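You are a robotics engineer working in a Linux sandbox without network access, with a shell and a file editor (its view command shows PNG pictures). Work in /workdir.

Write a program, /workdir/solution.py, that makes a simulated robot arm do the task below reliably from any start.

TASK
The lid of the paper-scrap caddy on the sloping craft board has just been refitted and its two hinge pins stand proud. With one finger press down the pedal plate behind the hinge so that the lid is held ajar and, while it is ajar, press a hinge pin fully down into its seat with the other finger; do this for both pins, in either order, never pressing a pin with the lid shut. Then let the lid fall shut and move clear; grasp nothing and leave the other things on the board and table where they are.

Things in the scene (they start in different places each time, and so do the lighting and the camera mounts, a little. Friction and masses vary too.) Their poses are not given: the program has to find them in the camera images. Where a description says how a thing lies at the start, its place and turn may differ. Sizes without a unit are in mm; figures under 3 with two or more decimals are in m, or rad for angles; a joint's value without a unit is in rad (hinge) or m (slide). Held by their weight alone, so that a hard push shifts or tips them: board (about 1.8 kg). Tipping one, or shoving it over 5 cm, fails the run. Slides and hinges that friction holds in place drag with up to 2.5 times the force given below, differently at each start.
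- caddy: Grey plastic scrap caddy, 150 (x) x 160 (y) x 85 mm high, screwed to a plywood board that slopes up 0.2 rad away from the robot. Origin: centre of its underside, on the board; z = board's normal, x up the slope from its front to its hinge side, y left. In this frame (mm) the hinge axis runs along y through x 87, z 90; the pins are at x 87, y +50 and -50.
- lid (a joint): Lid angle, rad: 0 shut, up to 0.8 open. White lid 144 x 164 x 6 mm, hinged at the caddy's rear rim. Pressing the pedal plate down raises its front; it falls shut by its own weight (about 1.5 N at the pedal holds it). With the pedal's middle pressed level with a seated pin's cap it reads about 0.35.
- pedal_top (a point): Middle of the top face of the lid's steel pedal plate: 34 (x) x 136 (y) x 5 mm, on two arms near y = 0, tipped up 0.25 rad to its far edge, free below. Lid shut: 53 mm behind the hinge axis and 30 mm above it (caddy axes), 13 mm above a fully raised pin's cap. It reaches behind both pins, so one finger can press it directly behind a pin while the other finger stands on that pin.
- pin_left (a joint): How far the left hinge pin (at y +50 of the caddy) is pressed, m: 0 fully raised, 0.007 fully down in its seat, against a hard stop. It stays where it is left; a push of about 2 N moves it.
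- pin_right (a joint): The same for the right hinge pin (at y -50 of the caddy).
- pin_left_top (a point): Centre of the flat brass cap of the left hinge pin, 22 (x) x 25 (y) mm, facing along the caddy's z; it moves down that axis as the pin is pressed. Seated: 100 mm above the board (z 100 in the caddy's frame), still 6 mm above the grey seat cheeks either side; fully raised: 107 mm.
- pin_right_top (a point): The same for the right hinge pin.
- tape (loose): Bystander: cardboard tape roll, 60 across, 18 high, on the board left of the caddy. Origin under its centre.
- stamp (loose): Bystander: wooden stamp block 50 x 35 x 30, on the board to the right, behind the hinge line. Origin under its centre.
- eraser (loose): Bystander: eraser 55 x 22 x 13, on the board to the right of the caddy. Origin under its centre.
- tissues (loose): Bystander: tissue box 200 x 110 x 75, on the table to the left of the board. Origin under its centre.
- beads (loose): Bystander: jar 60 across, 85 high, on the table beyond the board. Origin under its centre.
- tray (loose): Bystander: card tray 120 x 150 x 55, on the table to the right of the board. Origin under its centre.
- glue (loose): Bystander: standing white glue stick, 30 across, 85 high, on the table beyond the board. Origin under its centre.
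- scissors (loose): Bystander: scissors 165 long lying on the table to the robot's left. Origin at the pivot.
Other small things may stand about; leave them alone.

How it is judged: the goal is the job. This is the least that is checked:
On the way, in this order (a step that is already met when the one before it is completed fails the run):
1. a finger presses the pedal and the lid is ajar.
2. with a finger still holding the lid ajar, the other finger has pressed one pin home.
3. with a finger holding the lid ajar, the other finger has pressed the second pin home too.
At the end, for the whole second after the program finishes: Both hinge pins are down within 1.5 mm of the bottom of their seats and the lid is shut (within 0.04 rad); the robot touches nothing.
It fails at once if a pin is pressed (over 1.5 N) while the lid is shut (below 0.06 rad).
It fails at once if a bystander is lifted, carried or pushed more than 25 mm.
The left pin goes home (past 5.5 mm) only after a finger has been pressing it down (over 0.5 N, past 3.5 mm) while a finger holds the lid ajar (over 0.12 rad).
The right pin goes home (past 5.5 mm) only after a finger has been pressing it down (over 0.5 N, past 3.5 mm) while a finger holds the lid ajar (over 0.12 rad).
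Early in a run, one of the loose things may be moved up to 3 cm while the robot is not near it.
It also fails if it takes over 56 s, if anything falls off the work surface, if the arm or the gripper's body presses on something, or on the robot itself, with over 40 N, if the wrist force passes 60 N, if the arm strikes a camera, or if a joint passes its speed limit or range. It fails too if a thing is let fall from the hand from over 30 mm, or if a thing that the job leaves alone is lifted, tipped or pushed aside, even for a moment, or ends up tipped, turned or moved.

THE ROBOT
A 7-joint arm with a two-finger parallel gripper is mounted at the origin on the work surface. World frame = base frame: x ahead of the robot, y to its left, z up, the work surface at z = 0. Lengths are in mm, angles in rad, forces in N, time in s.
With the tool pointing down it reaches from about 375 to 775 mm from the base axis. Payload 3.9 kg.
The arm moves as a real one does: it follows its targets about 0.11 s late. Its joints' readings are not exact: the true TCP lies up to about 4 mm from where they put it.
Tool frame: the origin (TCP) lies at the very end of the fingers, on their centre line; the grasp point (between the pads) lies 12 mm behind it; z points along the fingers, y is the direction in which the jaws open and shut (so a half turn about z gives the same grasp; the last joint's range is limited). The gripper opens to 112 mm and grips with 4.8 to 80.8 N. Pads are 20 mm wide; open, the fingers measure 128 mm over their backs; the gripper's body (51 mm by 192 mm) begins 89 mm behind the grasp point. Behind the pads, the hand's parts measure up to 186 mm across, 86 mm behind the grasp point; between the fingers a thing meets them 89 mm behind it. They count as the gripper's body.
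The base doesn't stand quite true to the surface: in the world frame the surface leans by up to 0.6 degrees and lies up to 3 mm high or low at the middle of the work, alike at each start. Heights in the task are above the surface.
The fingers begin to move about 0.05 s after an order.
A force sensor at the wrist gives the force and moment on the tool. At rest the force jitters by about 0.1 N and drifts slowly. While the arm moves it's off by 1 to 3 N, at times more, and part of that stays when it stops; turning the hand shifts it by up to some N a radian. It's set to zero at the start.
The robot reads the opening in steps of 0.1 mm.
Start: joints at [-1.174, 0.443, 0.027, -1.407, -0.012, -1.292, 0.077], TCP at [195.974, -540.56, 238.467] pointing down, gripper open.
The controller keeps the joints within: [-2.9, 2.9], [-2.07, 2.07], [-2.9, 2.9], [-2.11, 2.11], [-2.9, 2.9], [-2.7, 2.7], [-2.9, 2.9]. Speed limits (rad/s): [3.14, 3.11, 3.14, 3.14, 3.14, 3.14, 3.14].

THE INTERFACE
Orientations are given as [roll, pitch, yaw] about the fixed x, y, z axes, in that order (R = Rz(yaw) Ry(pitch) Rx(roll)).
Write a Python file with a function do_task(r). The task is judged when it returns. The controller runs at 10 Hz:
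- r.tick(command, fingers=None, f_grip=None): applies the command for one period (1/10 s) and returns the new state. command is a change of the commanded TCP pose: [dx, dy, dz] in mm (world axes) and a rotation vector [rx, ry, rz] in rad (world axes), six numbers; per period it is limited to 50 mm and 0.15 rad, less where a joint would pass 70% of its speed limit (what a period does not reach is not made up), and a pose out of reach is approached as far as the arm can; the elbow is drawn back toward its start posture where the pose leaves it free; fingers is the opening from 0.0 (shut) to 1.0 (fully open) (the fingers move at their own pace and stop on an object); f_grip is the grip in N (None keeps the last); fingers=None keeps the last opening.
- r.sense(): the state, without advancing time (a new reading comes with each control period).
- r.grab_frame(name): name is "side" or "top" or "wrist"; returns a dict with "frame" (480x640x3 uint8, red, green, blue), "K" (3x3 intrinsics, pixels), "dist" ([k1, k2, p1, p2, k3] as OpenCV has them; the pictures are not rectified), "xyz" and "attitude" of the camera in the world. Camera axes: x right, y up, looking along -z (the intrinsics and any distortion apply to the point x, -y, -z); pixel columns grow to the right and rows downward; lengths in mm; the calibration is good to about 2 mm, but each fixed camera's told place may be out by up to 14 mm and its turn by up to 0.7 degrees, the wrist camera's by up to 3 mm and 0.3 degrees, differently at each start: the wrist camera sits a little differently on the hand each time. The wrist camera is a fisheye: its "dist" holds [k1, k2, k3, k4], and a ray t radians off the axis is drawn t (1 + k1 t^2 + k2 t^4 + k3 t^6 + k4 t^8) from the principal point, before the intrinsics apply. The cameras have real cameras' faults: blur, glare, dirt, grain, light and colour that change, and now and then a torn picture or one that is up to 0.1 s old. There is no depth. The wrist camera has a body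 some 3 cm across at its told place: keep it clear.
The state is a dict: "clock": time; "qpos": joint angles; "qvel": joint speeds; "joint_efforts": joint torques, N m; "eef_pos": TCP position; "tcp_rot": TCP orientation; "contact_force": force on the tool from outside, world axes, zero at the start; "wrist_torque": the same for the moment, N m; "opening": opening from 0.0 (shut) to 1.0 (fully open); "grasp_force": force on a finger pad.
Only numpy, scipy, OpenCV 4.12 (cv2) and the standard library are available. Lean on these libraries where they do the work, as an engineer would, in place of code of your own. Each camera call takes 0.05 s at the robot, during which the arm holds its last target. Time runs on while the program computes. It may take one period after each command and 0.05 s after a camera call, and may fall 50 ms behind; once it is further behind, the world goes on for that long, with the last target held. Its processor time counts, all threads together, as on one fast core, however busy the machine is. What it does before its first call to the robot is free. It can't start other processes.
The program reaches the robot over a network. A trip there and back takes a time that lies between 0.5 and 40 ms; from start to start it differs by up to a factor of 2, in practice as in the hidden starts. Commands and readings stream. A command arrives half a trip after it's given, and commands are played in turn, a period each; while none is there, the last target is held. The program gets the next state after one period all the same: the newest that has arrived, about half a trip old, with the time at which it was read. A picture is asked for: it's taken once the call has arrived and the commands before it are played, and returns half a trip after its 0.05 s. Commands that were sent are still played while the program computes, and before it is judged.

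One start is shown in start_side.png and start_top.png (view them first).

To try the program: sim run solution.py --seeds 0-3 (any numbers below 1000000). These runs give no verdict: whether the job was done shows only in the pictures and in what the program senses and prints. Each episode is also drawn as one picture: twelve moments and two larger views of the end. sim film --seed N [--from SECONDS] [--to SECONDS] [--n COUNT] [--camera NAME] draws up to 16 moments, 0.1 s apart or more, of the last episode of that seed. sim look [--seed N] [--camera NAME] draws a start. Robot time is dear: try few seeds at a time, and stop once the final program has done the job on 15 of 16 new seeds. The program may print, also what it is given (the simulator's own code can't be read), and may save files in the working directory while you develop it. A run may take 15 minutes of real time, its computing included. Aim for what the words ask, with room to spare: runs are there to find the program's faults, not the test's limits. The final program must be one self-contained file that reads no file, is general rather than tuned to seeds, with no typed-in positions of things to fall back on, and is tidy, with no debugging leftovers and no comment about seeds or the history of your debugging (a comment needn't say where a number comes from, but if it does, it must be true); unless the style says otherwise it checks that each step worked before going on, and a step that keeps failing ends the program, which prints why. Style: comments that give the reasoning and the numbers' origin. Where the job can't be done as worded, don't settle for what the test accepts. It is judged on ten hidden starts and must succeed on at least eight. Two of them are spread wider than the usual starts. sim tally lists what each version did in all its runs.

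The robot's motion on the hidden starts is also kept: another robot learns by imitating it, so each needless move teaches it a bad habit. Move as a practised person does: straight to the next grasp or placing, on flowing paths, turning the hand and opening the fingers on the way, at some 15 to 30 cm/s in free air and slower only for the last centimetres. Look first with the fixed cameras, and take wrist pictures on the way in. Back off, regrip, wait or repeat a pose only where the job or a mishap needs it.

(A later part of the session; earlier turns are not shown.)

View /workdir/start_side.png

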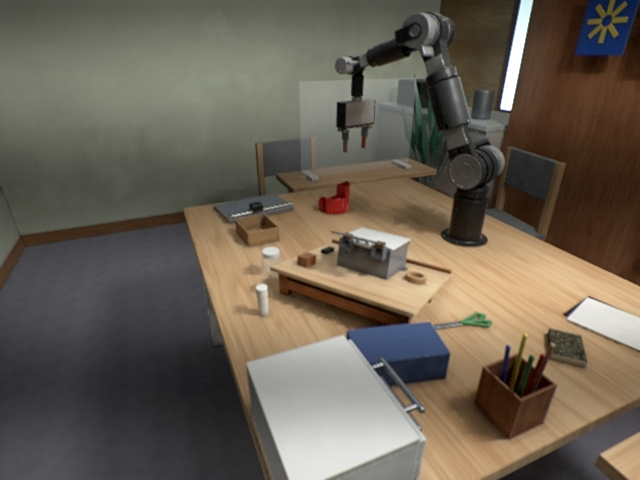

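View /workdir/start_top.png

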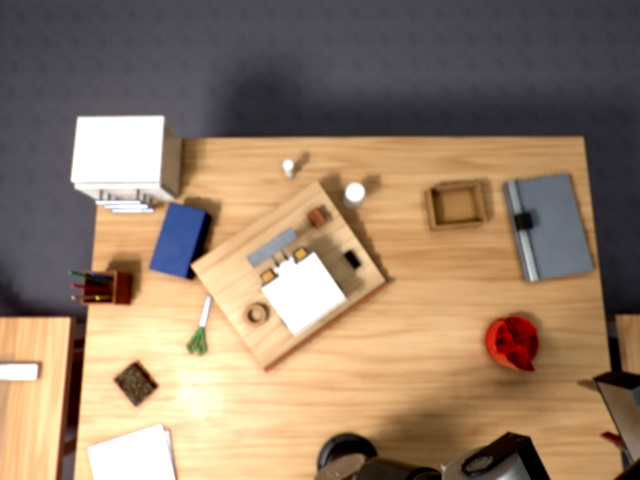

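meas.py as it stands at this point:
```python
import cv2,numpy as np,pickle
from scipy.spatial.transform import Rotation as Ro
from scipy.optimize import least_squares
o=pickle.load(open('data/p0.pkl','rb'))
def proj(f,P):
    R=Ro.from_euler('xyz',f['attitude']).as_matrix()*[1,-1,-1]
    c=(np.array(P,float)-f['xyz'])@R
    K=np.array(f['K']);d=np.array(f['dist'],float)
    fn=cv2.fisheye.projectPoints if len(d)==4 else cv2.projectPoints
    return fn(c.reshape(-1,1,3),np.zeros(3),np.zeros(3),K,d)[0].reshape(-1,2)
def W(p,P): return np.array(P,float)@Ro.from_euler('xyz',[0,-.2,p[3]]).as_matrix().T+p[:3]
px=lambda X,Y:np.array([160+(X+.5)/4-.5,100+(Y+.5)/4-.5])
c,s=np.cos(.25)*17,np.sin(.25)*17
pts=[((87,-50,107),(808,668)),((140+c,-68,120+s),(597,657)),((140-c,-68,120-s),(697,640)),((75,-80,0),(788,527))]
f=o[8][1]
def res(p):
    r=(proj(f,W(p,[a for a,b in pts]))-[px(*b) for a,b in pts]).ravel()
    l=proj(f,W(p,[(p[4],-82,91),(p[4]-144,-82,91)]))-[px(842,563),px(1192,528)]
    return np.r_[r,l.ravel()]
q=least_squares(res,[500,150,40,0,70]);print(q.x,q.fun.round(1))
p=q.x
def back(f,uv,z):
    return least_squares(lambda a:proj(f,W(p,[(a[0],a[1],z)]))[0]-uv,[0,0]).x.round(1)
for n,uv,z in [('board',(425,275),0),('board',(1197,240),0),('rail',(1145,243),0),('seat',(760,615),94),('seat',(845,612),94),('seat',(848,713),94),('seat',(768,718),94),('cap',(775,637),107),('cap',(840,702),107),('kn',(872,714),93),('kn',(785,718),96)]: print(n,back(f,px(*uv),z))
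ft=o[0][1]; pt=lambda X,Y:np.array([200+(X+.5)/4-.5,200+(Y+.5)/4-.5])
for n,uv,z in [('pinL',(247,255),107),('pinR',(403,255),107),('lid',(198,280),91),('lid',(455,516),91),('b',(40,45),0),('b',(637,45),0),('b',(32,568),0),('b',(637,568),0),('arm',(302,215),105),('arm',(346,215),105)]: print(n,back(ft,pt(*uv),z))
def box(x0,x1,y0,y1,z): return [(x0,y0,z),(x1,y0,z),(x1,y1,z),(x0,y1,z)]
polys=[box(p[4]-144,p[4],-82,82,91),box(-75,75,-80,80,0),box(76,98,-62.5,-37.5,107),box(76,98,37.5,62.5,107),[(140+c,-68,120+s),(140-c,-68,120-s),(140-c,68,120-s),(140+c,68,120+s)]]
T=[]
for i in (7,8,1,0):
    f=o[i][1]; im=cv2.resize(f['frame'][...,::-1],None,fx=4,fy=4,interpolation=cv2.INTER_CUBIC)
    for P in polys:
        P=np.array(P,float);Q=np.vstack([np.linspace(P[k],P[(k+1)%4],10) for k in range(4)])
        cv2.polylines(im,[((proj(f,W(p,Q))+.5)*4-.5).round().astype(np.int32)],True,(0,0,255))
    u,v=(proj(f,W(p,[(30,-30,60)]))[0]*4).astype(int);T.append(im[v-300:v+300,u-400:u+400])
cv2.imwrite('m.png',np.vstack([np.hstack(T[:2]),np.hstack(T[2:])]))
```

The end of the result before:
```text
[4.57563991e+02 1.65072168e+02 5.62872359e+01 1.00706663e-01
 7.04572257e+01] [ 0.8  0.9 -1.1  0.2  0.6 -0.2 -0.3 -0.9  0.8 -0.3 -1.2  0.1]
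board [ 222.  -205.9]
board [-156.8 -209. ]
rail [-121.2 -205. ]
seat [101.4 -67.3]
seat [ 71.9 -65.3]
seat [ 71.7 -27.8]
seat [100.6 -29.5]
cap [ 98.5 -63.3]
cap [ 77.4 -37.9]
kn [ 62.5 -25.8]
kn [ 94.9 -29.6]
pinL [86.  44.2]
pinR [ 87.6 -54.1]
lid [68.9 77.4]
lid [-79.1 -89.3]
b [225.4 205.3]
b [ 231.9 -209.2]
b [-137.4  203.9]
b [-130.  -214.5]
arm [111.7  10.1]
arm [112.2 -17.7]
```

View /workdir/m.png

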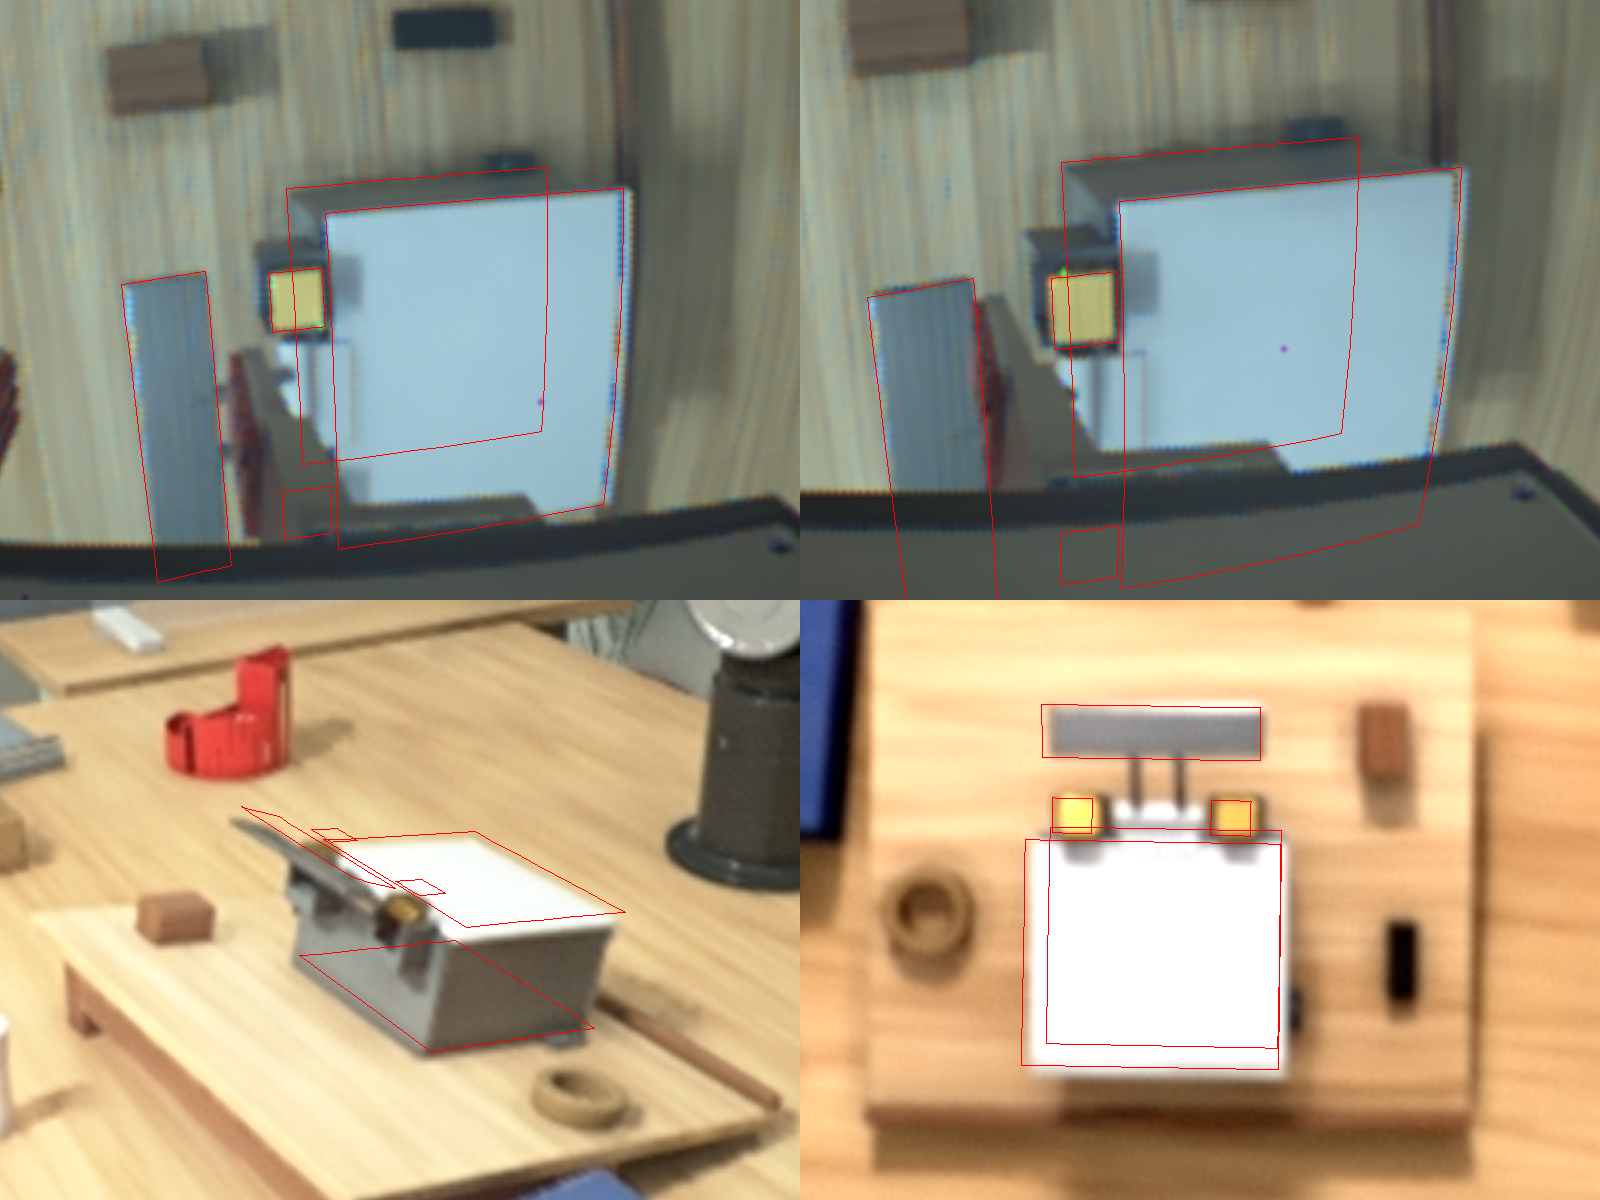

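```bash
cd /workdir; cat > solution.py <<'E'
"""Seat both hinge pins of the scrap caddy while its pedal holds the lid ajar.

The jaws are set along the caddy's x axis, as far apart as a pin and the pedal,
and the hand comes down along the board's normal.  The pedal stands 13 mm above
a raised pin, so one straight stroke first opens the lid and then seats the pin.

The caddy is found by matching a wire model of it to the edges in the pictures:
roughly with the fixed cameras, then finely with the wrist camera on the way in.
Lengths are in mm.  A caddy pose is [x, y, z, yaw] of its origin in the world.
"""
import cv2
import numpy as np
from scipy import ndimage
from scipy.interpolate import BPoly
from scipy.spatial.transform import Rotation

cv2.setNumThreads(1)    # all threads' time is charged, so more of them gain nothing

# ---- The caddy, in its own frame (from the task's description unless noted) ----
SLOPE = 0.2
HINGE = np.array([87.0, 0.0, 90.0])
PEDAL = np.array([140.0, 0.0, 120.0])   # 53 behind and 30 above the hinge
PIN_Y = {"right": -50.0, "left": 50.0}
SEATED_Z, RAISED_Z = 100.0, 107.0
BOARD_HEIGHT = 56.0     # the board's top under the caddy, measured with the wrist camera

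# ---- The hand ----
FINGER = 8.0            # thickness: (128 over the backs - 112 opening) / 2
# The pedal spans x 123..156 with the lid shut and 130..164 with it ajar;
# a finger in the middle of the overlap has 10 mm to spare on either side.
PEDAL_FINGER_X = 143.5
PRESS_X = (HINGE[0] + PEDAL_FINGER_X) / 2
OPENING = (PEDAL_FINGER_X - HINGE[0] - FINGER) / 112.0
DT = 0.1


class Failure(Exception):
    """A step that did not work and is not worth trying again."""


def caddy_axes(yaw):
    return Rotation.from_euler("xyz", [0.0, -SLOPE, yaw]).as_matrix()


def to_world(pose, points):
    return np.asarray(points, float) @ caddy_axes(pose[3]).T + pose[:3]


def to_caddy(pose, points):
    return (np.asarray(points, float) - pose[:3]) @ caddy_axes(pose[3])


# =============================== Seeing ===============================

def rectangle(x0, x1, y0, y1, z):
    return np.array([[x0, y0, z], [x1, y0, z], [x1, y1, z], [x0, y1, z]], float)


def swing(points, about, angle):
    """Turn points about a line along y; a positive angle lowers the rear, as the pedal does."""
    return Rotation.from_rotvec([0.0, angle, 0.0]).apply(points - about) + about


def sample_edges(edges):
    """Points along (start, end, spacing) edges, and the edge's direction at each."""
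    points, along = [], []
    for a, b, spacing in edges:
        length = np.linalg.norm(b - a)
        n = max(2, round(length / spacing))
        points.append(a + np.outer((np.arange(n) + 0.5) / n, b - a))
        along.append(np.tile((b - a) / length, (n, 1)))
    return np.vstack(points), np.vstack(along)


def outline(corners, spacing):
    return [(a, b, spacing) for a, b in zip(corners, np.roll(corners, -1, axis=0))]


def lid_edges(angle):
    """Lid and pedal.  The lid's place along x was measured in wrist pictures."""
    lid = rectangle(-74, 70, -82, 82, 91)
    pedal = swing(rectangle(-17, 17, -68, 68, 0) + PEDAL, PEDAL, -0.25)
    return outline(swing(lid, HINGE, angle), 10) + outline(swing(pedal, HINGE, angle), 8)


def caddy_edges():
    """The whole caddy, shut.  The caps are small but matter most, so are sampled closely."""
    base = rectangle(-75, 75, -80, 80, 0)
    edges = lid_edges(0.0) + outline(base, 15) + [(c, c + [0, 0, 85], 12) for c in base]
    for y in PIN_Y.values():
        edges += outline(rectangle(76, 98, y - 12.5, y + 12.5, RAISED_Z), 6)
    return edges


CADDY = sample_edges(caddy_edges())
# The board's outline (measured in the pictures) still shows when glare whites out the lid.
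CADDY_ON_BOARD = sample_edges(caddy_edges() + outline(rectangle(-135, 225, -210, 210, 0), 25))
# Boxes that hide edges.  The caddy's is a little undersize so as not to hide its own.
CADDY_BOX = ([-73, -78, 1], [73, 78, 88])
# Tool frame: the body, then each finger, all somewhat oversize.
HAND_BOXES = [([-29, -100, -200], [29, 100, -85]),
              ([-13, 21, -90], [13, 40, 1]), ([-13, -40, -90], [13, -21, 1])]


def hidden(eye, points, box):
    """Which points have the box between them and the eye (slab test)."""
    t = (np.array(box, float)[:, None, :] - eye) / (points - eye + 1e-9)
    enter, leave = t.min(axis=0).max(axis=1), t.max(axis=0).min(axis=1)
    return (enter < leave) & (enter < 1) & (leave > 0)


class View:
    """One picture, straightened to a pinhole view and reduced to a map of edge directions."""

    def __init__(self, shot, hand=None):
        K, dist = np.array(shot["K"], float), np.array(shot["dist"], float)
        lens = cv2.fisheye if len(dist) == 4 else cv2
        maps = lens.initUndistortRectifyMap(K, dist, np.eye(3), K, (640, 480), cv2.CV_16SC2)
        image = cv2.remap(shot["frame"], *maps, cv2.INTER_LINEAR, borderMode=cv2.BORDER_REPLICATE)
        self.eye = np.array(shot["xyz"], float)
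        self.project = K @ (Rotation.from_euler("xyz", shot["attitude"]).as_matrix() * [1, -1, -1]).T
        self.hand = hand    # (position, rotation) of the tool, for a wrist picture

        # Colour counts double: it tells the white lid from bright wood, and shadows have little.
        lab = cv2.cvtColor(image, cv2.COLOR_RGB2Lab).astype(np.float32) * np.float32([1, 2, 2])
        lab = cv2.GaussianBlur(lab, (0, 0), 1.0)
        gx, gy = cv2.Sobel(lab, -1, 1, 0, scale=1 / 8), cv2.Sobel(lab, -1, 0, 1, scale=1 / 8)
        xx, yy, xy = (np.einsum("ijk,ijk->ij", a, b) for a, b in ((gx, gx), (gy, gy), (gx, gy)))
        # Structure tensor as a vector at twice the edge's angle, so that it does not matter
        # which side is brighter.  Its length levels off at 1 for edges well above this
        # picture's own grain, so that exposure does not matter either.
        energy = xx + yy
        grain = 6 * np.median(energy[120:320:2, 200:440:2]) + 4
        self.edges = np.dstack([yy - xx, -2 * xy]) / (energy + grain)[..., None]
        self._blurred = {0: self.edges}

    def blurred(self, sigma):
        if sigma not in self._blurred:
            self._blurred[sigma] = cv2.GaussianBlur(self.edges, (0, 0), sigma)
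        return self._blurred[sigma]

    def pixels(self, world):
        h = (world - self.eye) @ self.project.T
        return h[:, :2] / h[:, 2:]

    def visible(self, model, pose):
        points, along = model
        seen = ~hidden(to_caddy(pose, self.eye), points, CADDY_BOX)
        if self.hand is not None:
            position, rotation = self.hand
            eye, in_tool = ((p - position) @ rotation for p in (self.eye, to_world(pose, points)))
            for box in HAND_BOXES:
                seen &= ~hidden(eye, in_tool, box)
        return points[seen], along[seen]

    def match(self, model, pose, shifts, sigma):
        """Mean agreement (-1..1) of model and picture, for each world shift of the pose."""
        points, along = model
        world = to_world(pose, points)
        step = self.pixels(to_world(pose, points + along)) - self.pixels(world)
        twice = 2 * np.arctan2(step[:, 1], step[:, 0])
        wanted = np.float32(np.c_[np.cos(twice), np.sin(twice)])
        h = np.float32(self.project @ (world - self.eye).T)[:, None, :] \
            + np.float32(self.project @ shifts.T)[:, :, None]
        found = cv2.remap(self.blurred(sigma), h[0] / h[2], h[1] / h[2], cv2.INTER_LINEAR)
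        return found.reshape(len(shifts), -1) @ wanted.ravel() / len(points)

    def refine(self, model, pose, stages):
        """Grid searches round a pose, each ((reach, step) in xy, z and yaw, blur in pixels)."""
        for xy, z, yaw, sigma in stages:
            seen = self.visible(model, pose)
            if len(seen[0]) < 20:
                return pose, 0.0
            shifts = grid(span(*xy), span(*xy), span(*z))
            # The turn is about the visible part, which keeps it apart from the shift.
            pivot = seen[0].mean(axis=0)
            turned = []
            for angle in pose[3] + span(*yaw):
                origin = to_world(pose, pivot) - caddy_axes(angle) @ pivot
                turned.append(np.r_[origin, angle])
            scores = np.array([self.match(seen, p, shifts, sigma) for p in turned])
            i, j = np.unravel_index(scores.argmax(), scores.shape)
            pose = turned[i] + np.r_[shifts[j], 0.0]
        return pose, float(scores.max())


def span(reach, step):
    n = round(reach / step)
    return np.arange(-n, n + 1) * step


def grid(*axes):
    return np.stack(np.meshgrid(*axes, indexing="ij"), axis=-1).reshape(-1, len(axes))


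def locate_roughly(top, side):
    """Search the arm's whole reach ahead with both fixed cameras; gives a pose and a score."""
    cell = 10.0
    xs, ys, yaws = span(170, cell), span(300, cell), span(1.2, 0.06)
    centre = np.array([480.0, 0.0, BOARD_HEIGHT])   # puts the pins in the middle of the reach
    shifts = grid(xs, ys, [0.0])

    def scores(view):
        poses = [np.r_[centre, yaw] for yaw in yaws]
        found = [view.match(view.visible(CADDY_ON_BOARD, p), p, shifts, 1.5) for p in poses]
        return np.reshape(found, (len(yaws), len(xs), len(ys)))

    # The side camera looks along the table, so its stated error (14 mm, 0.7 degrees) can move
    # its answer by some 50 mm.  It votes for every place that near, more weakly with distance.
    penalty = (grid(span(50, cell), span(50, cell)) ** 2).sum(axis=1).reshape(1, 11, 11) * 2e-5
    votes = ndimage.grey_dilation(scores(side), structure=-penalty)
    total = scores(top) + ndimage.maximum_filter1d(votes, 3, axis=0)
    i, j, k = np.unravel_index(total.argmax(), total.shape)
    pose = np.r_[centre + [xs[j], ys[k], 0.0], yaws[i]]
    pose, _ = top.refine(CADDY_ON_BOARD, pose, [((8, 2), (0, 1), (0.045, 0.015), 0)])
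    return pose, float(total.max())


# The first wrist search covers the fixed cameras' error; later ones only polish.
WIDE_SEARCH = [((44, 4), (8, 8), (0.06, 0.03), 2.0)]
FINE_SEARCH = [((8, 2), (9, 3), (0.03, 0.015), 1.0), ((1.5, 0.5), (3, 1), (0.012, 0.004), 1.0)]
E
cat > ev.py <<'E'
import sys,glob,pickle,time,cv2,numpy as np
from solution import *
import solution as S
def draw(shot,v,model,pose,z=3,half=(80,65),ctr=(40,0,60)):
    K,d=np.array(shot['K']),np.array(shot['dist'],float)
    lens=cv2.fisheye if len(d)==4 else cv2
    im=cv2.remap(shot['frame'][...,::-1].copy(),*lens.initUndistortRectifyMap(K,d,np.eye(3),K,(640,480),cv2.CV_16SC2),cv2.INTER_LINEAR)
    c=v.pixels(to_world(pose,[ctr]))[0].round()
    im=cv2.resize(cv2.getRectSubPix(im,(2*half[0]+1,2*half[1]+1),tuple(map(float,c))),None,fx=z,fy=z,interpolation=cv2.INTER_CUBIC)
    for u in v.pixels(to_world(pose,v.visible(model,pose)[0])):
        cv2.circle(im,tuple(((u-c+half+.5)*z-.5).round().astype(int).tolist()),1,(0,0,255),-1)
    return im
def sheet(T,n,name='m.png'):
    while len(T)%n: T.append(T[0]*0)
    cv2.imwrite(name,np.vstack([np.hstack(T[i:i+n]) for i in range(0,len(T),n)]))
if __name__=='__main__':
  T=[]
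  for fn in sorted(glob.glob('fix/s*.pkl'))+['data/p0.pkl']:
    o=pickle.load(open(fn,'rb')); t=time.process_time()
    top,side=View(o[0][1]),View(o[1][1]); p,sc=locate_roughly(top,side); t=time.process_time()-t
    st=[((60,4),(0,1),(.12,.03),1.5),((6,2),(0,1),(.03,.015),0)]
    ps,ss=side.refine(CADDY_ON_BOARD,p,st); pt,s2=top.refine(CADDY_ON_BOARD,p,st)
    print(fn,p.round(2),round(sc,2),'top',(pt-p).round(2),round(s2,2),'side',(ps-p).round(2),round(ss,2),round(t,2))
    T+=[draw(o[0][1],top,CADDY_ON_BOARD,p,z=2,half=(80,70)),draw(o[1][1],side,CADDY_ON_BOARD,ps,z=2,half=(80,70))]
  sheet(T,6)
  T=[]
  for i in (6,7,8):
    s=o[i][2];t=time.process_time()
    v=View(o[i][1],(s['eef_pos'],Rotation.from_euler('xyz',s['tcp_rot']).as_matrix()));t1=time.process_time()
    q,sc=v.refine(CADDY,p,WIDE_SEARCH+FINE_SEARCH);print(q.round(3),sc,t1-t,time.process_time()-t1)
    T.append(draw(o[i][1],v,CADDY,q,half=(110,90)))
  sheet(T,3,'m2.png')
E
python3 ev.py
```

View /workdir/m.png

View /workdir/m2.png

```text
fix/s0.pkl [ 4.36e+02  4.00e+00  5.60e+01 -4.20e-01] 0.81 top [ 0.  0. -0.  0.] 0.61 side [ 9.89 22.6   0.    0.03] 0.52 1.87
fix/s1.pkl [5.2405e+02 1.1674e+02 5.6000e+01 9.0000e-02] 0.77 top [0. 0. 0. 0.] 0.49 side [19.72 -5.28  0.   -0.02] 0.59 2.13
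fix/s10.pkl [550.33 -61.45  56.    -0.56] 0.69 top [0. 0. 0. 0.] 0.54 side [ 1.592e+01  3.342e+01 -0.000e+00  2.000e-02] 0.5 3.07
fix/s11.pkl [4.0002e+02 1.0476e+02 5.6000e+01 9.0000e-02] 0.61 top [0. 0. 0. 0.] 0.25 side [ 3.973e+01 -5.290e+00  0.000e+00 -2.000e-02] 0.57 3.39
fix/s13.pkl [524.  74.  56.   0.] 0.81 top [0. 0. 0. 0.] 0.49 side [-11.77 -12.72   0.     0.02] 0.58 3.66
fix/s18.pkl [ 4.9769e+02  1.2549e+02  5.6000e+01 -4.0000e-01] 0.55 top [0. 0. 0. 0.] 0.28 side [1.193e+01 2.735e+01 0.000e+00 2.000e-02] 0.53 2.56
fix/s20.pkl [ 4.4016e+02 -9.2580e+01  5.6000e+01  1.4000e-01] 0.91 top [0. 0. 0. 0.] 0.45 side [22. 18.  0.  0.] 0.69 2.03
fix/s22.pkl [ 4.1408e+02 -9.0590e+01  5.6000e+01  2.0000e-02] 0.88 top [0. 0. 0. 0.] 0.56 side [ 7.77  8.72  0.   -0.02] 0.58 2.35
fix/s23.pkl [455.66  91.51  56.    -0.46] 0.83 top [0. 0. 0. 0.] 0.63 side [ 9.7   4.05 -0.    0.05] 0.52 2.47
fix/s4.pkl [419.65 -16.53  56.    -0.58] 0.69 top [-2.  0.  0.  0.] 0.6 side [29.65 18.76  0.    0.03] 0.42 2.23
fix/s5.pkl [ 4.5758e+02  1.4689e+02  5.6000e+01 -2.1000e-01] 0.74 top [0. 0. 0. 0.] 0.45 side [14. 16.  0.  0.] 0.53 2.53
fix/s9.pkl [ 5.32e+02 -6.00e+01  5.60e+01 -1.20e-01] 0.6 top [0. 0. 0. 0.] 0.37 side [20. 50.  0.  0.] 0.5 2.2
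data/p0.pkl [4.5801e+02 1.6060e+02 5.6000e+01 1.0000e-01] 0.92 top [0. 0. 0. 0.] 0.57 side [17.72 10.71  0.   -0.02] 0.61 2.34
[4.58014e+02 1.60595e+02 5.60000e+01 1.05000e-01] 0.0 0.027554111999997133 0.0006030110000025957
[4.57331e+02 1.65000e+02 6.20000e+01 9.00000e-02] 0.5129022002220154 0.0249925979999972 0.020674263000003634
[4.60103e+02 1.64706e+02 6.10000e+01 7.90000e-02] 0.49565768241882324 0.02461320399999778 0.017504254000002106
```

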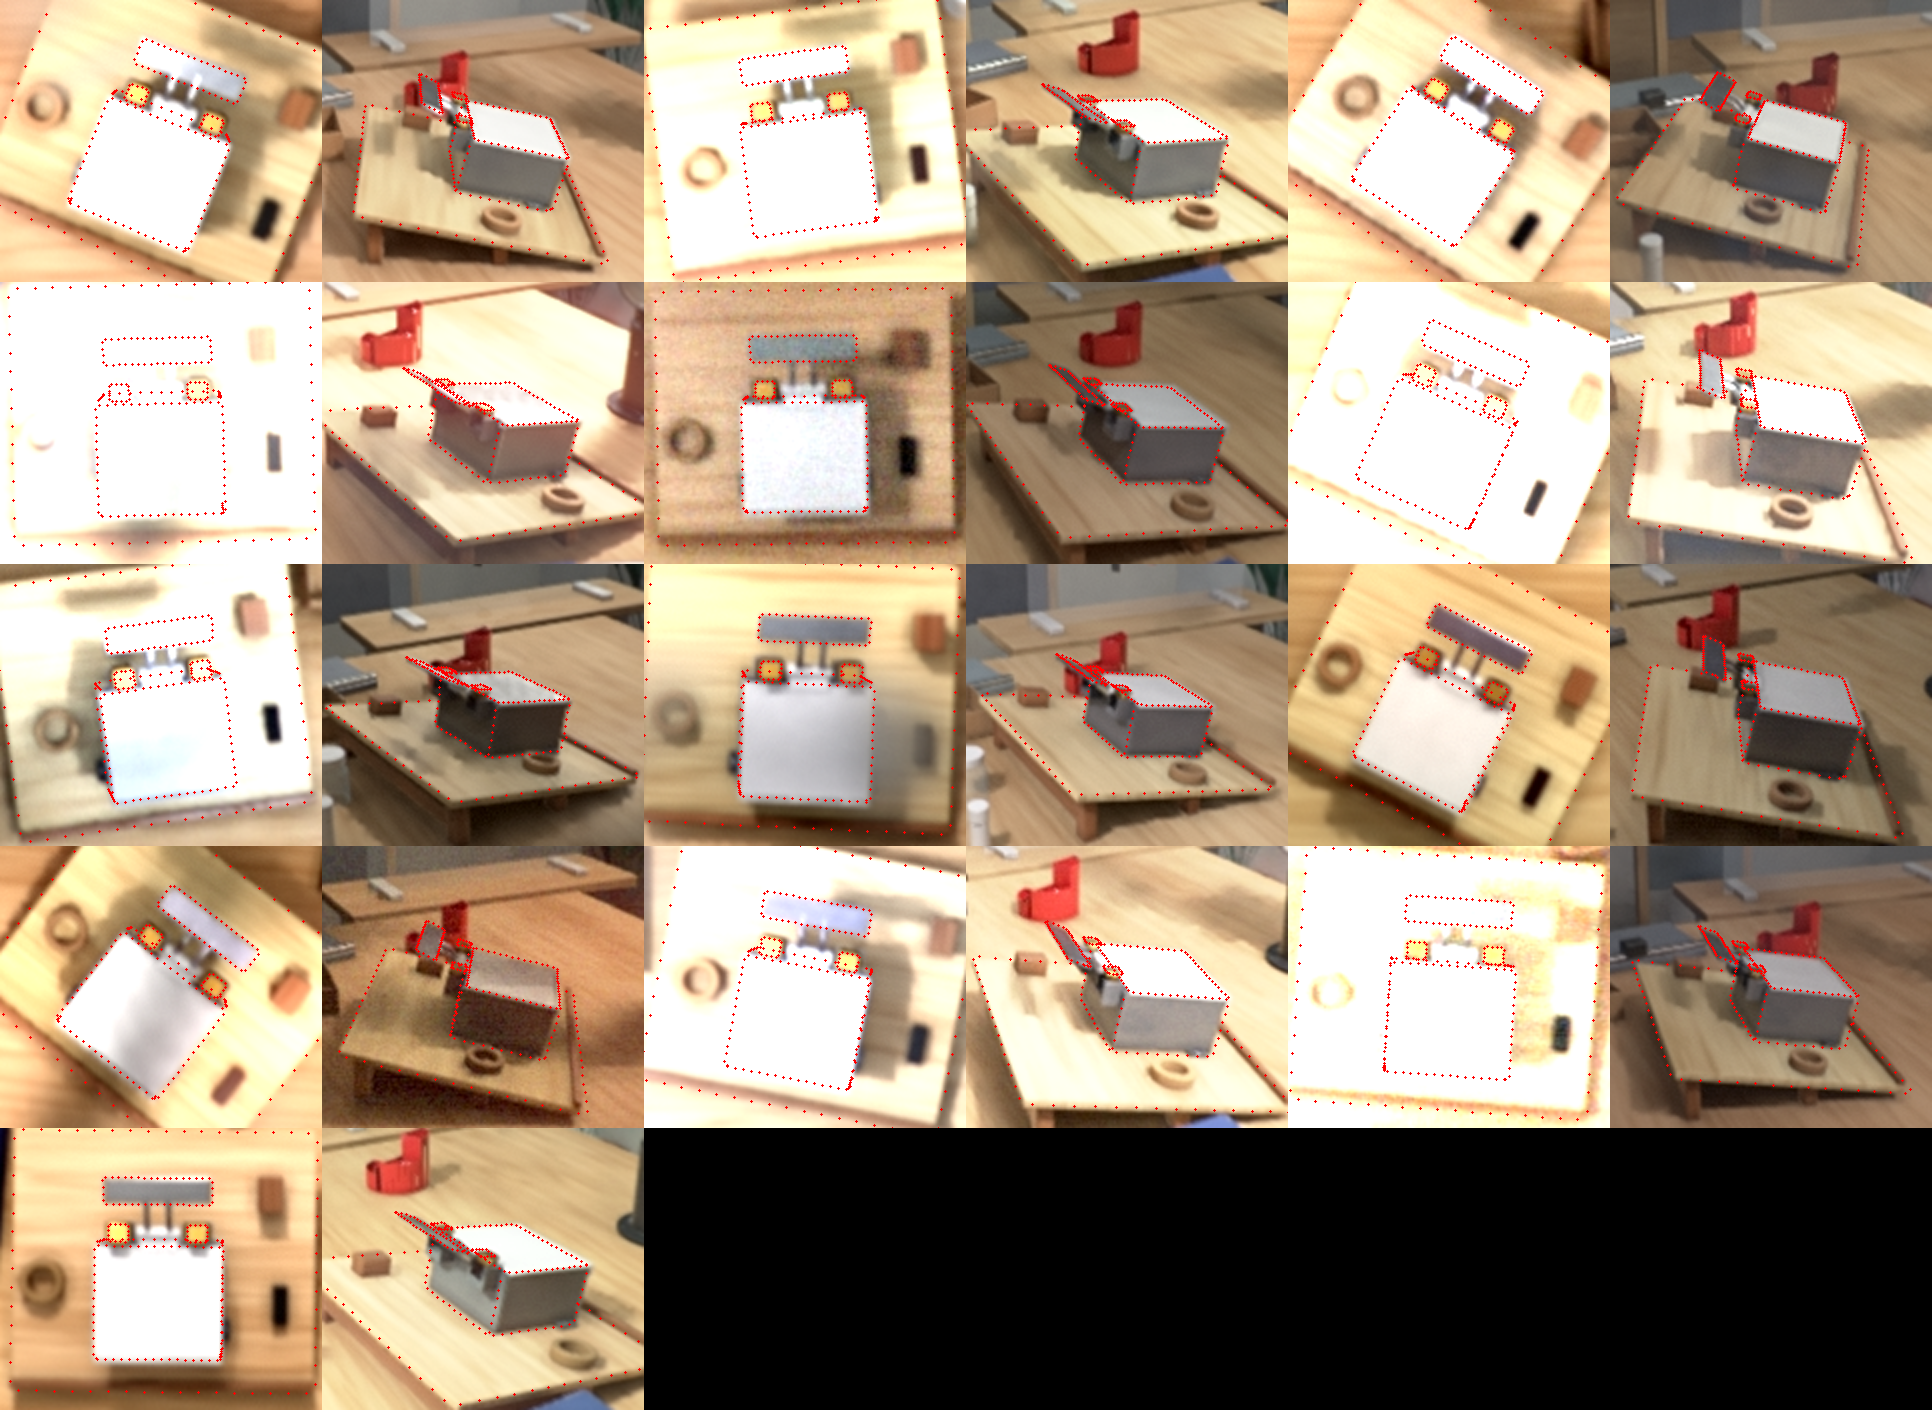

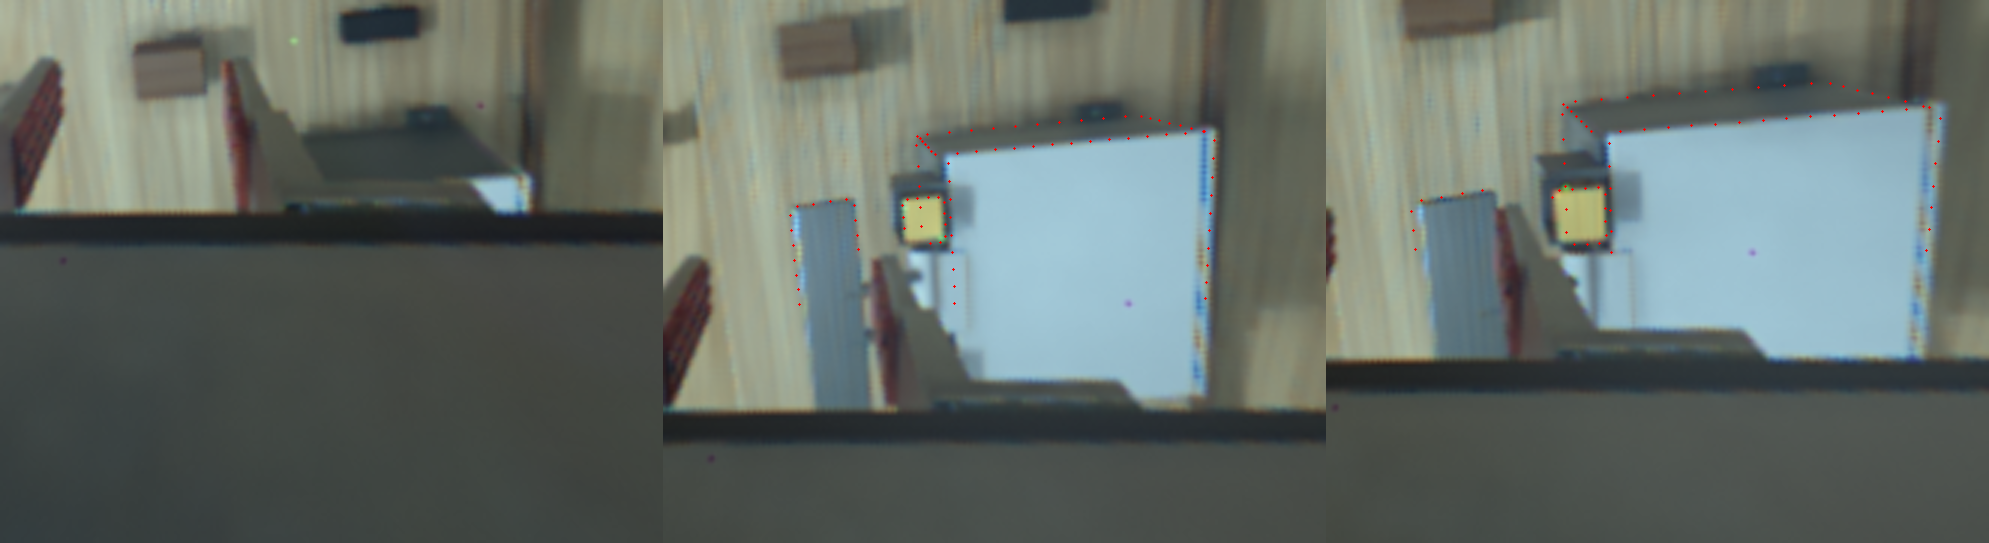

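```bash
cd /workdir; python3 - <<'E'
s=open('solution.py').read()
s=s.replace("""HAND_BOXES = [([-29, -100, -200], [29, 100, -85]),
              ([-13, 21, -90], [13, 40, 1]), ([-13, -40, -90], [13, -21, 1])]""","""HAND_BOXES = [([-28, -100, -200], [28, 100, -95]),
              ([-11, 22, -95], [11, 38, 1]), ([-11, -38, -95], [11, -22, 1])]""")
s=s.replace("""        self.edges = np.dstack([yy - xx, -2 * xy]) / (energy + grain)[..., None]
""","""        # A wrist picture is scaled by the strongest edge nearby, which keeps each crest sharp.
        scale = energy if hand is None else cv2.dilate(energy, np.ones((5, 5), np.uint8))
        self.edges = np.dstack([yy - xx, -2 * xy]) / (scale + grain)[..., None]
""")
s=s.replace("""    cell = 10.0
    xs, ys, yaws = span(170, cell), span(300, cell), span(1.2, 0.06)""","""    cell = 12.5
    xs, ys, yaws = span(175, cell), span(275, cell), span(1.12, 0.08)""")
s=s.replace("""        found = [view.match(view.visible(CADDY_ON_BOARD, p), p, shifts, 1.5) for p in poses]""","""        found = [view.match(view.visible(sparse, p), p, shifts, 2.0) for p in poses]""")
s=s.replace("""    shifts = grid(xs, ys, [0.0])
""","""    shifts = grid(xs, ys, [0.0])
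    sparse = [part[::2] for part in CADDY_ON_BOARD]
""")
s=s.replace("reshape(1, 11, 11)","reshape(1, 9, 9)").replace("[((8, 2), (0, 1), (0.045, 0.015), 0)]","[((10, 2), (0, 1), (0.075, 0.015), 0)]")
s=s.replace("BOARD_HEIGHT = 56.0","BOARD_HEIGHT = 52.0")
open('solution.py','w').write(s)
E
sed -i 's/^import solution as S/np.set_printoptions(suppress=True,precision=3,linewidth=200)/' ev.py; python3 ev.py
cat > probe3.py <<'E'
import pickle
exec(open('solution.py').read())
np.set_printoptions(suppress=True,precision=2,linewidth=200)
def do_task(r):
    out=[]
    pose,sc=locate_roughly(View(r.grab_frame('top')),View(r.grab_frame('side')))
    s=r.sense(); print(pose,sc,s['clock'])
    p=np.array(s['eef_pos']); R=Rotation.from_euler('xyz',s['tcp_rot'])
    def go(loc,n,settle=3):
        nonlocal p,R
        A=caddy_axes(pose[3]); R1=Rotation.from_matrix(np.c_[-A[:,1],-A[:,0],-A[:,2]])
        p1=to_world(pose,loc); d=p1-p; w=(R1*R.inv()).as_rotvec()
        u=np.linspace(0,1,n+1); u=u*u*(3-2*u)
        for k in np.diff(u): s=r.tick(list(d*k)+list(w*k),fingers=OPENING)
        for k in range(settle): s=r.tick([0]*6)
        p=p1;R=R1
        return s
    def look(st):
        nonlocal pose
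        f=r.grab_frame('wrist');s=r.sense();out.append(('wrist',f,s))
        v=View(f,(s['eef_pos'],Rotation.from_euler('xyz',s['tcp_rot']).as_matrix()))
        pose,sc=v.refine(CADDY,pose,st);print(pose,sc)
    go([PRESS_X,-50,220],30);look(WIDE_SEARCH+FINE_SEARCH)
    go([PRESS_X,-50,175],6);look(FINE_SEARCH)
    go([PRESS_X,-50,140],6);look(FINE_SEARCH)
    for y in (-50,50):
        s=go([PRESS_X,y,138],8 if y>0 else 1); f0=s['contact_force']; z=138;n=caddy_axes(pose[3])[:,2]
        while z>80:
            z-=1; s=go([PRESS_X,y,z],1,0); F=(s['contact_force']-f0)@caddy_axes(pose[3])
            print(z,to_caddy(pose,s['eef_pos']),F,s['wrist_torque'],round(s['opening']*112,1))
            if F[2]>10:break
        for k in range(4):
            s=r.tick([0]*6);print(z,to_caddy(pose,s['eef_pos']),(s['contact_force']-f0)@caddy_axes(pose[3]))
        out.append(('wrist',r.grab_frame('wrist'),r.sense()));out.append(('side',r.grab_frame('side'),r.sense()))
        go([PRESS_X,y,140],6,0)
    go([PRESS_X,50,200],6);look(FINE_SEARCH)
    pickle.dump(out,open('data/p1.pkl','wb'))
E
python3 - <<'E'
s=open('/workdir/probe3.py').read().replace("exec(open('solution.py').read())",open('/workdir/solution.py').read())
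open('/workdir/probe3b.py','w').write(s)
E
sim run probe3b.py --seeds 0
```

```text
fix/s0.pkl [436.75   2.6   52.    -0.42] 0.7 top [0. 0. 0. 0.] 0.6 side [ 5.94 19.32  0.    0.02] 0.53 0.23
fix/s1.pkl [526.04 115.86  52.     0.1 ] 0.72 top [0. 0. 0. 0.] 0.49 side [ 15.72 -11.28  -0.    -0.02] 0.6 0.14
fix/s10.pkl [550.67 -61.05  52.    -0.55] 0.61 top [0. 0. 0. 0.] 0.54 side [12. 24.  0.  0.] 0.52 0.14
fix/s11.pkl [401.03 103.37  52.     0.1 ] 0.52 top [0. 0. 0. 0.] 0.25 side [35.73 -9.29 -0.   -0.02] 0.57 0.14
fix/s13.pkl [526.  75.  52.   0.] 0.7 top [0. 0. 0. 0.] 0.49 side [-17.77 -20.72   0.     0.02] 0.58 0.15
fix/s18.pkl [497.  125.   52.   -0.4] 0.46 top [0. 0. 0. 0.] 0.28 side [10. 22.  0.  0.] 0.53 0.14
fix/s20.pkl [440.94 -93.26  52.     0.12] 0.76 top [0. 0. 0. 0.] 0.44 side [18. 10.  0.  0.] 0.7 0.2
fix/s22.pkl [415.58 -90.09  52.     0.02] 0.82 top [0. 0. 0. 0.] 0.55 side [ 1.77  0.74  0.   -0.02] 0.59 0.24
fix/s23.pkl [456.16  91.68  52.    -0.46] 0.7 top [0. 0. 0. 0.] 0.63 side [ 5.71 -3.95  0.    0.04] 0.52 0.2
fix/s4.pkl [417.84 -15.96  52.    -0.58] 0.59 top [0. 0. 0. 0.] 0.6 side [27.83 11.38  0.    0.02] 0.44 0.15
fix/s5.pkl [459.08 146.89  52.    -0.21] 0.6 top [0. 0. 0. 0.] 0.45 side [10.08 11.24  0.    0.01] 0.53 0.15
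fix/s9.pkl [533.94 -60.72  52.    -0.12] 0.52 top [0. 0. 0. 0.] 0.37 side [16. 44.  0.  0.] 0.52 0.15
data/p0.pkl [458.95 161.31  52.     0.11] 0.81 top [0. 0. 0. 0.] 0.57 side [11.72  4.71  0.   -0.02] 0.59 0.28
[458.952 161.31   52.      0.11 ] 0.0 0.029825288000000505 0.0006849339999996928
[456.708 164.767  63.      0.095] 0.342714786529541 0.025839465999999867 0.022719277000000204
[459.252 167.95   48.      0.087] 0.33929213881492615 0.027665698000000738 0.020672899000000022
seed 0: ran (19.1 s, 0.13 s of it while the program computed)
  peaks (forces smoothed over 0.04 s; joint_speed as a share of its limit): {'wrist_N': 30.73, 'joint_speed': 0.34}
  printed:
    [436.75   2.6   52.    -0.42] 0.6989890336990356 0.2
    [425.58   4.05  58.    -0.41] 0.3448171615600586
    [428.06   4.57  49.    -0.4 ] 0.3622257709503174
    [428.83   5.04  46.    -0.41] 0.3689431846141815
    137 [115.51 -50.32 138.4 ] [-0.06 -0.03  0.12] [-0.01  0.03  0.01] 48.5
    136 [115.55 -50.33 137.76] [-0.17 -0.06  0.17] [-0.01  0.03  0.  ] 48.5
    135 [115.64 -50.27 136.78] [-0.16 -0.33  0.11] [-0.01  0.02  0.  ] 48.5
    134 [115.76 -50.23 135.79] [-0.02 -0.08  0.  ] [-0.02  0.04  0.01] 48.5
    133 [115.91 -50.13 134.85] [-0.06 -0.15 -0.06] [-0.03  0.05 -0.  ] 48.5
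    132 [116.1  -50.09 133.96] [-0.24 -0.55  0.08] [-0.02  0.03  0.01] 48.5
    131 [115.94 -50.18 132.86] [0.19 0.1  0.09] [-0.03  0.03  0.  ] 48.5
    130 [115.62 -50.24 131.75] [-0.16 -0.1   0.26] [-0.01  0.02  0.01] 48.5
    129 [115.64 -50.28 130.73] [-0.12 -0.11  0.22] [-0.02  0.03 -0.  ] 48.5
    128 [115.61 -50.28 129.69] [-0.28 -0.16  0.2 ] [-0.03  0.04 -0.  ] 48.5
    127 [115.61 -50.27 128.74] [-0.22 -0.17  0.19] [-0.02  0.03  0.  ] 48.5
    126 [115.58 -50.29 127.68] [-0.16  0.25  0.59] [-0.01  0.03  0.01] 48.5
    125 [115.59 -50.3  126.68] [-0.26  0.07  0.02] [-0.02  0.03  0.01] 48.5
    124 [115.59 -50.28 125.71] [ 0.05 -0.13  0.11] [-0.02  0.05  0.  ] 48.5
    123 [115.58 -50.3  124.71] [-0.16  0.    0.14] [-0.03  0.04  0.  ] 48.5
    122 [115.61 -50.28 123.72] [ 0.25 -0.    1.4 ] [-0.07 -0.05  0.01] 48.5
    121 [115.99 -50.27 122.89] [ 0.67 -0.28  1.6 ] [-0.15 -0.17 -0.03] 48.5
    120 [116.26 -50.21 121.98] [1.06 0.   1.94] [-0.16 -0.23 -0.01] 48.5
    119 [116.02 -50.17 120.91] [1.27 0.02 2.  ] [-0.16 -0.25  0.01] 48.5
    118 [115.87 -50.17 119.82] [ 1.04 -0.02  1.78] [-0.13 -0.25  0.02] 48.5
    117 [115.76 -50.19 118.77] [1.15 0.12 1.7 ] [-0.14 -0.27  0.  ] 48.5
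    116 [115.71 -50.23 117.74] [ 1.06 -0.1   1.88] [-0.15 -0.28  0.01] 48.5
    115 [115.69 -50.23 116.75] [ 1.45 -0.08  1.85] [-0.14 -0.29  0.01] 48.5
    114 [115.66 -50.27 115.72] [ 1.29 -0.54  2.01] [-0.15 -0.29  0.01] 48.5
    113 [115.65 -50.28 114.73] [ 1.09 -0.13  2.1 ] [-0.15 -0.3  -0.  ] 48.5
    112 [115.64 -50.26 113.7 ] [ 1.33 -0.15  1.94] [-0.15 -0.29  0.01] 48.5
    111 [115.6  -50.3  112.69] [ 1.32 -0.49  1.56] [-0.16 -0.29 -0.  ] 48.5
    110 [115.61 -50.26 111.72] [1.52 0.15 1.76] [-0.15 -0.29 -0.02] 48.5
    109 [115.62 -50.27 110.71] [ 1.09 -0.18  1.52] [-0.17 -0.31 -0.01] 48.5
    108 [115.6  -50.28 109.7 ] [ 1.35 -0.4   1.85] [-0.17 -0.31 -0.  ] 48.5
    107 [115.58 -50.29 108.72] [ 0.6  -0.33  5.9 ] [-0.03 -0.13 -0.  ] 48.5
    106 [115.61 -50.28 108.04] [ 0.08 -0.28  6.32] [0.01 0.08 0.  ] 48.5
    105 [115.63 -50.3  107.09] [ 0.52 -0.25  6.44] [-0.02 -0.04 -0.01] 48.5
    104 [115.63 -50.27 106.07] [0.56 0.06 6.35] [-0.01 -0.05 -0.01] 48.5
    103 [115.63 -50.28 105.07] [ 0.57 -0.23  6.41] [-0.02 -0.04  0.01] 48.5
    102 [115.66 -50.26 104.07] [ 0.72 -0.05  6.15] [-0.02 -0.05 -0.  ] 48.5
    101 [115.65 -50.24 103.08] [ 0.9  -0.36  6.4 ] [-0.01 -0.04 -0.01] 48.6
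    100 [115.64 -50.25 102.58] [-0.64  0.39 22.91] [ 0.43  0.6  -0.01] 48.6
    100 [115.66 -50.28 102.5 ] [-1.81  0.48 29.4 ]
    100 [115.64 -50.26 102.5 ] [-1.56  0.42 29.08]
    100 [115.67 -50.25 102.51] [-1.23  0.72 29.75]
    100 [115.65 -50.23 102.51] [-0.99  0.74 30.42]
    137 [115.25  50.88 138.83] [0.15 0.12 0.04] [-0.04  0.03 -0.01] 48.5
    136 [114.85  50.96 138.08] [-0.13  0.06 -0.04] [-0.02  0.03  0.01] 48.5
    135 [114.82  49.73 137.17] [-0.35  0.06 -0.04] [-0.02  0.04  0.  ] 48.5
    134 [115.77  49.45 136.31] [-0.54  0.09  0.08] [-0.01  0.04  0.01] 48.5
    133 [116.66  49.61 135.51] [-0.43  0.31  0.23] [-0.02  0.04 -0.  ] 48.5
    132 [117.1   50.1  134.74] [-0.39  0.24  0.15] [-0.03  0.02  0.  ] 48.5
    131 [117.37  50.46 133.82] [-0.11 -0.01  0.26] [-0.03  0.02 -0.  ] 48.5
    130 [116.67  50.14 132.4 ] [-0.44  0.25  0.16] [-0.03  0.04  0.  ] 48.5
    129 [116.18  49.93 131.08] [-0.21 -0.12  0.15] [-0.02  0.03  0.  ] 48.5
    128 [115.9   49.81 129.89] [ 0.07 -0.27  0.23] [-0.04  0.03 -0.  ] 48.5
    127 [115.82  49.79 128.83] [0.01 0.16 0.15] [-0.03  0.02  0.01] 48.5
    126 [115.7   49.72 127.77] [-0.09  0.14  0.32] [-0.03  0.02  0.  ] 48.5
    125 [115.65  49.76 126.76] [-0.14 -0.13 -0.04] [-0.03  0.02  0.  ] 48.5
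    124 [115.64  49.73 125.74] [-0.05 -0.1   0.16] [-0.02  0.04  0.  ] 48.5
    123 [115.6   49.72 124.72] [-0.67 -0.1   0.28] [-0.02  0.04 -0.01] 48.5
    122 [115.96  49.75 123.91] [ 0.32 -0.29  1.52] [-0.14 -0.11 -0.02] 48.5
    121 [116.22  49.8  122.99] [ 0.96 -0.14  2.03] [-0.19 -0.26 -0.01] 48.5
    120 [116.04  49.81 121.9 ] [ 0.85 -0.44  2.03] [-0.13 -0.24 -0.01] 48.5
    119 [115.85  49.85 120.84] [0.84 0.03 1.87] [-0.14 -0.25  0.01] 48.5
    118 [115.76  49.8  119.76] [ 0.7  -0.    2.37] [-0.13 -0.27  0.  ] 48.5
    117 [115.69  49.79 118.74] [0.67 0.12 2.16] [-0.13 -0.28  0.  ] 48.5
    116 [115.68  49.83 117.75] [0.91 0.07 1.95] [-0.13 -0.28  0.01] 48.5
    115 [115.65  49.77 116.71] [0.95 0.28 2.02] [-0.12 -0.3   0.02] 48.5
    114 [115.6   49.75 115.7 ] [1.09 0.   1.89] [-0.15 -0.31  0.01] 48.5
    113 [115.6   49.73 114.72] [1.12 0.12 1.95] [-0.13 -0.31 -0.  ] 48.5
    112 [115.61  49.71 113.69] [1.1  0.1  1.74] [-0.14 -0.31  0.  ] 48.5
    111 [115.61  49.72 112.69] [1.14 0.01 1.71] [-0.16 -0.3  -0.01] 48.5
    110 [115.58  49.73 111.69] [ 1.19 -0.02  1.82] [-0.16 -0.32  0.02] 48.5
    109 [115.59  49.72 110.7 ] [ 1.17 -0.21  1.71] [-0.15 -0.32 -0.  ] 48.5
    108 [115.57  49.7  109.69] [ 1.14 -0.02  1.74] [-0.15 -0.32  0.  ] 48.5
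    107 [115.56  49.69 108.78] [0.44 0.06 5.57] [-0.03 -0.12 -0.  ] 48.5
    106 [115.6   49.71 107.98] [ 0.53 -0.03  5.46] [-0.07 -0.06  0.01] 48.5
    105 [115.58  49.74 106.98] [ 0.34 -0.07  5.35] [-0.08 -0.08 -0.01] 48.5
    104 [115.58  49.73 105.98] [ 0.67 -0.44  5.38] [-0.08 -0.07  0.02] 48.5
    103 [115.59  49.69 104.98] [ 0.42 -0.34  5.42] [-0.09 -0.08  0.01] 48.5
    102 [115.59  49.73 103.97] [ 0.64 -0.4   5.38] [-0.08 -0.08 -0.01] 48.6
    101 [115.58  49.74 103.22] [-0.24  0.15 16.97] [0.2  0.41 0.02] 48.6
    101 [115.61  49.74 103.14] [-1.38 -0.11 21.54]
    101 [115.61  49.75 103.16] [-1.48 -0.31 21.15]
    101 [115.63  49.74 103.16] [-1.47 -0.3  21.41]
    101 [115.62  49.76 103.16] [-1.27 -0.19 21.73]
    [427.83   4.54  49.    -0.41] 0.33933335542678833
seed 0 drawn, picture: /workdir/pics/film_14_0.png
1 run
```

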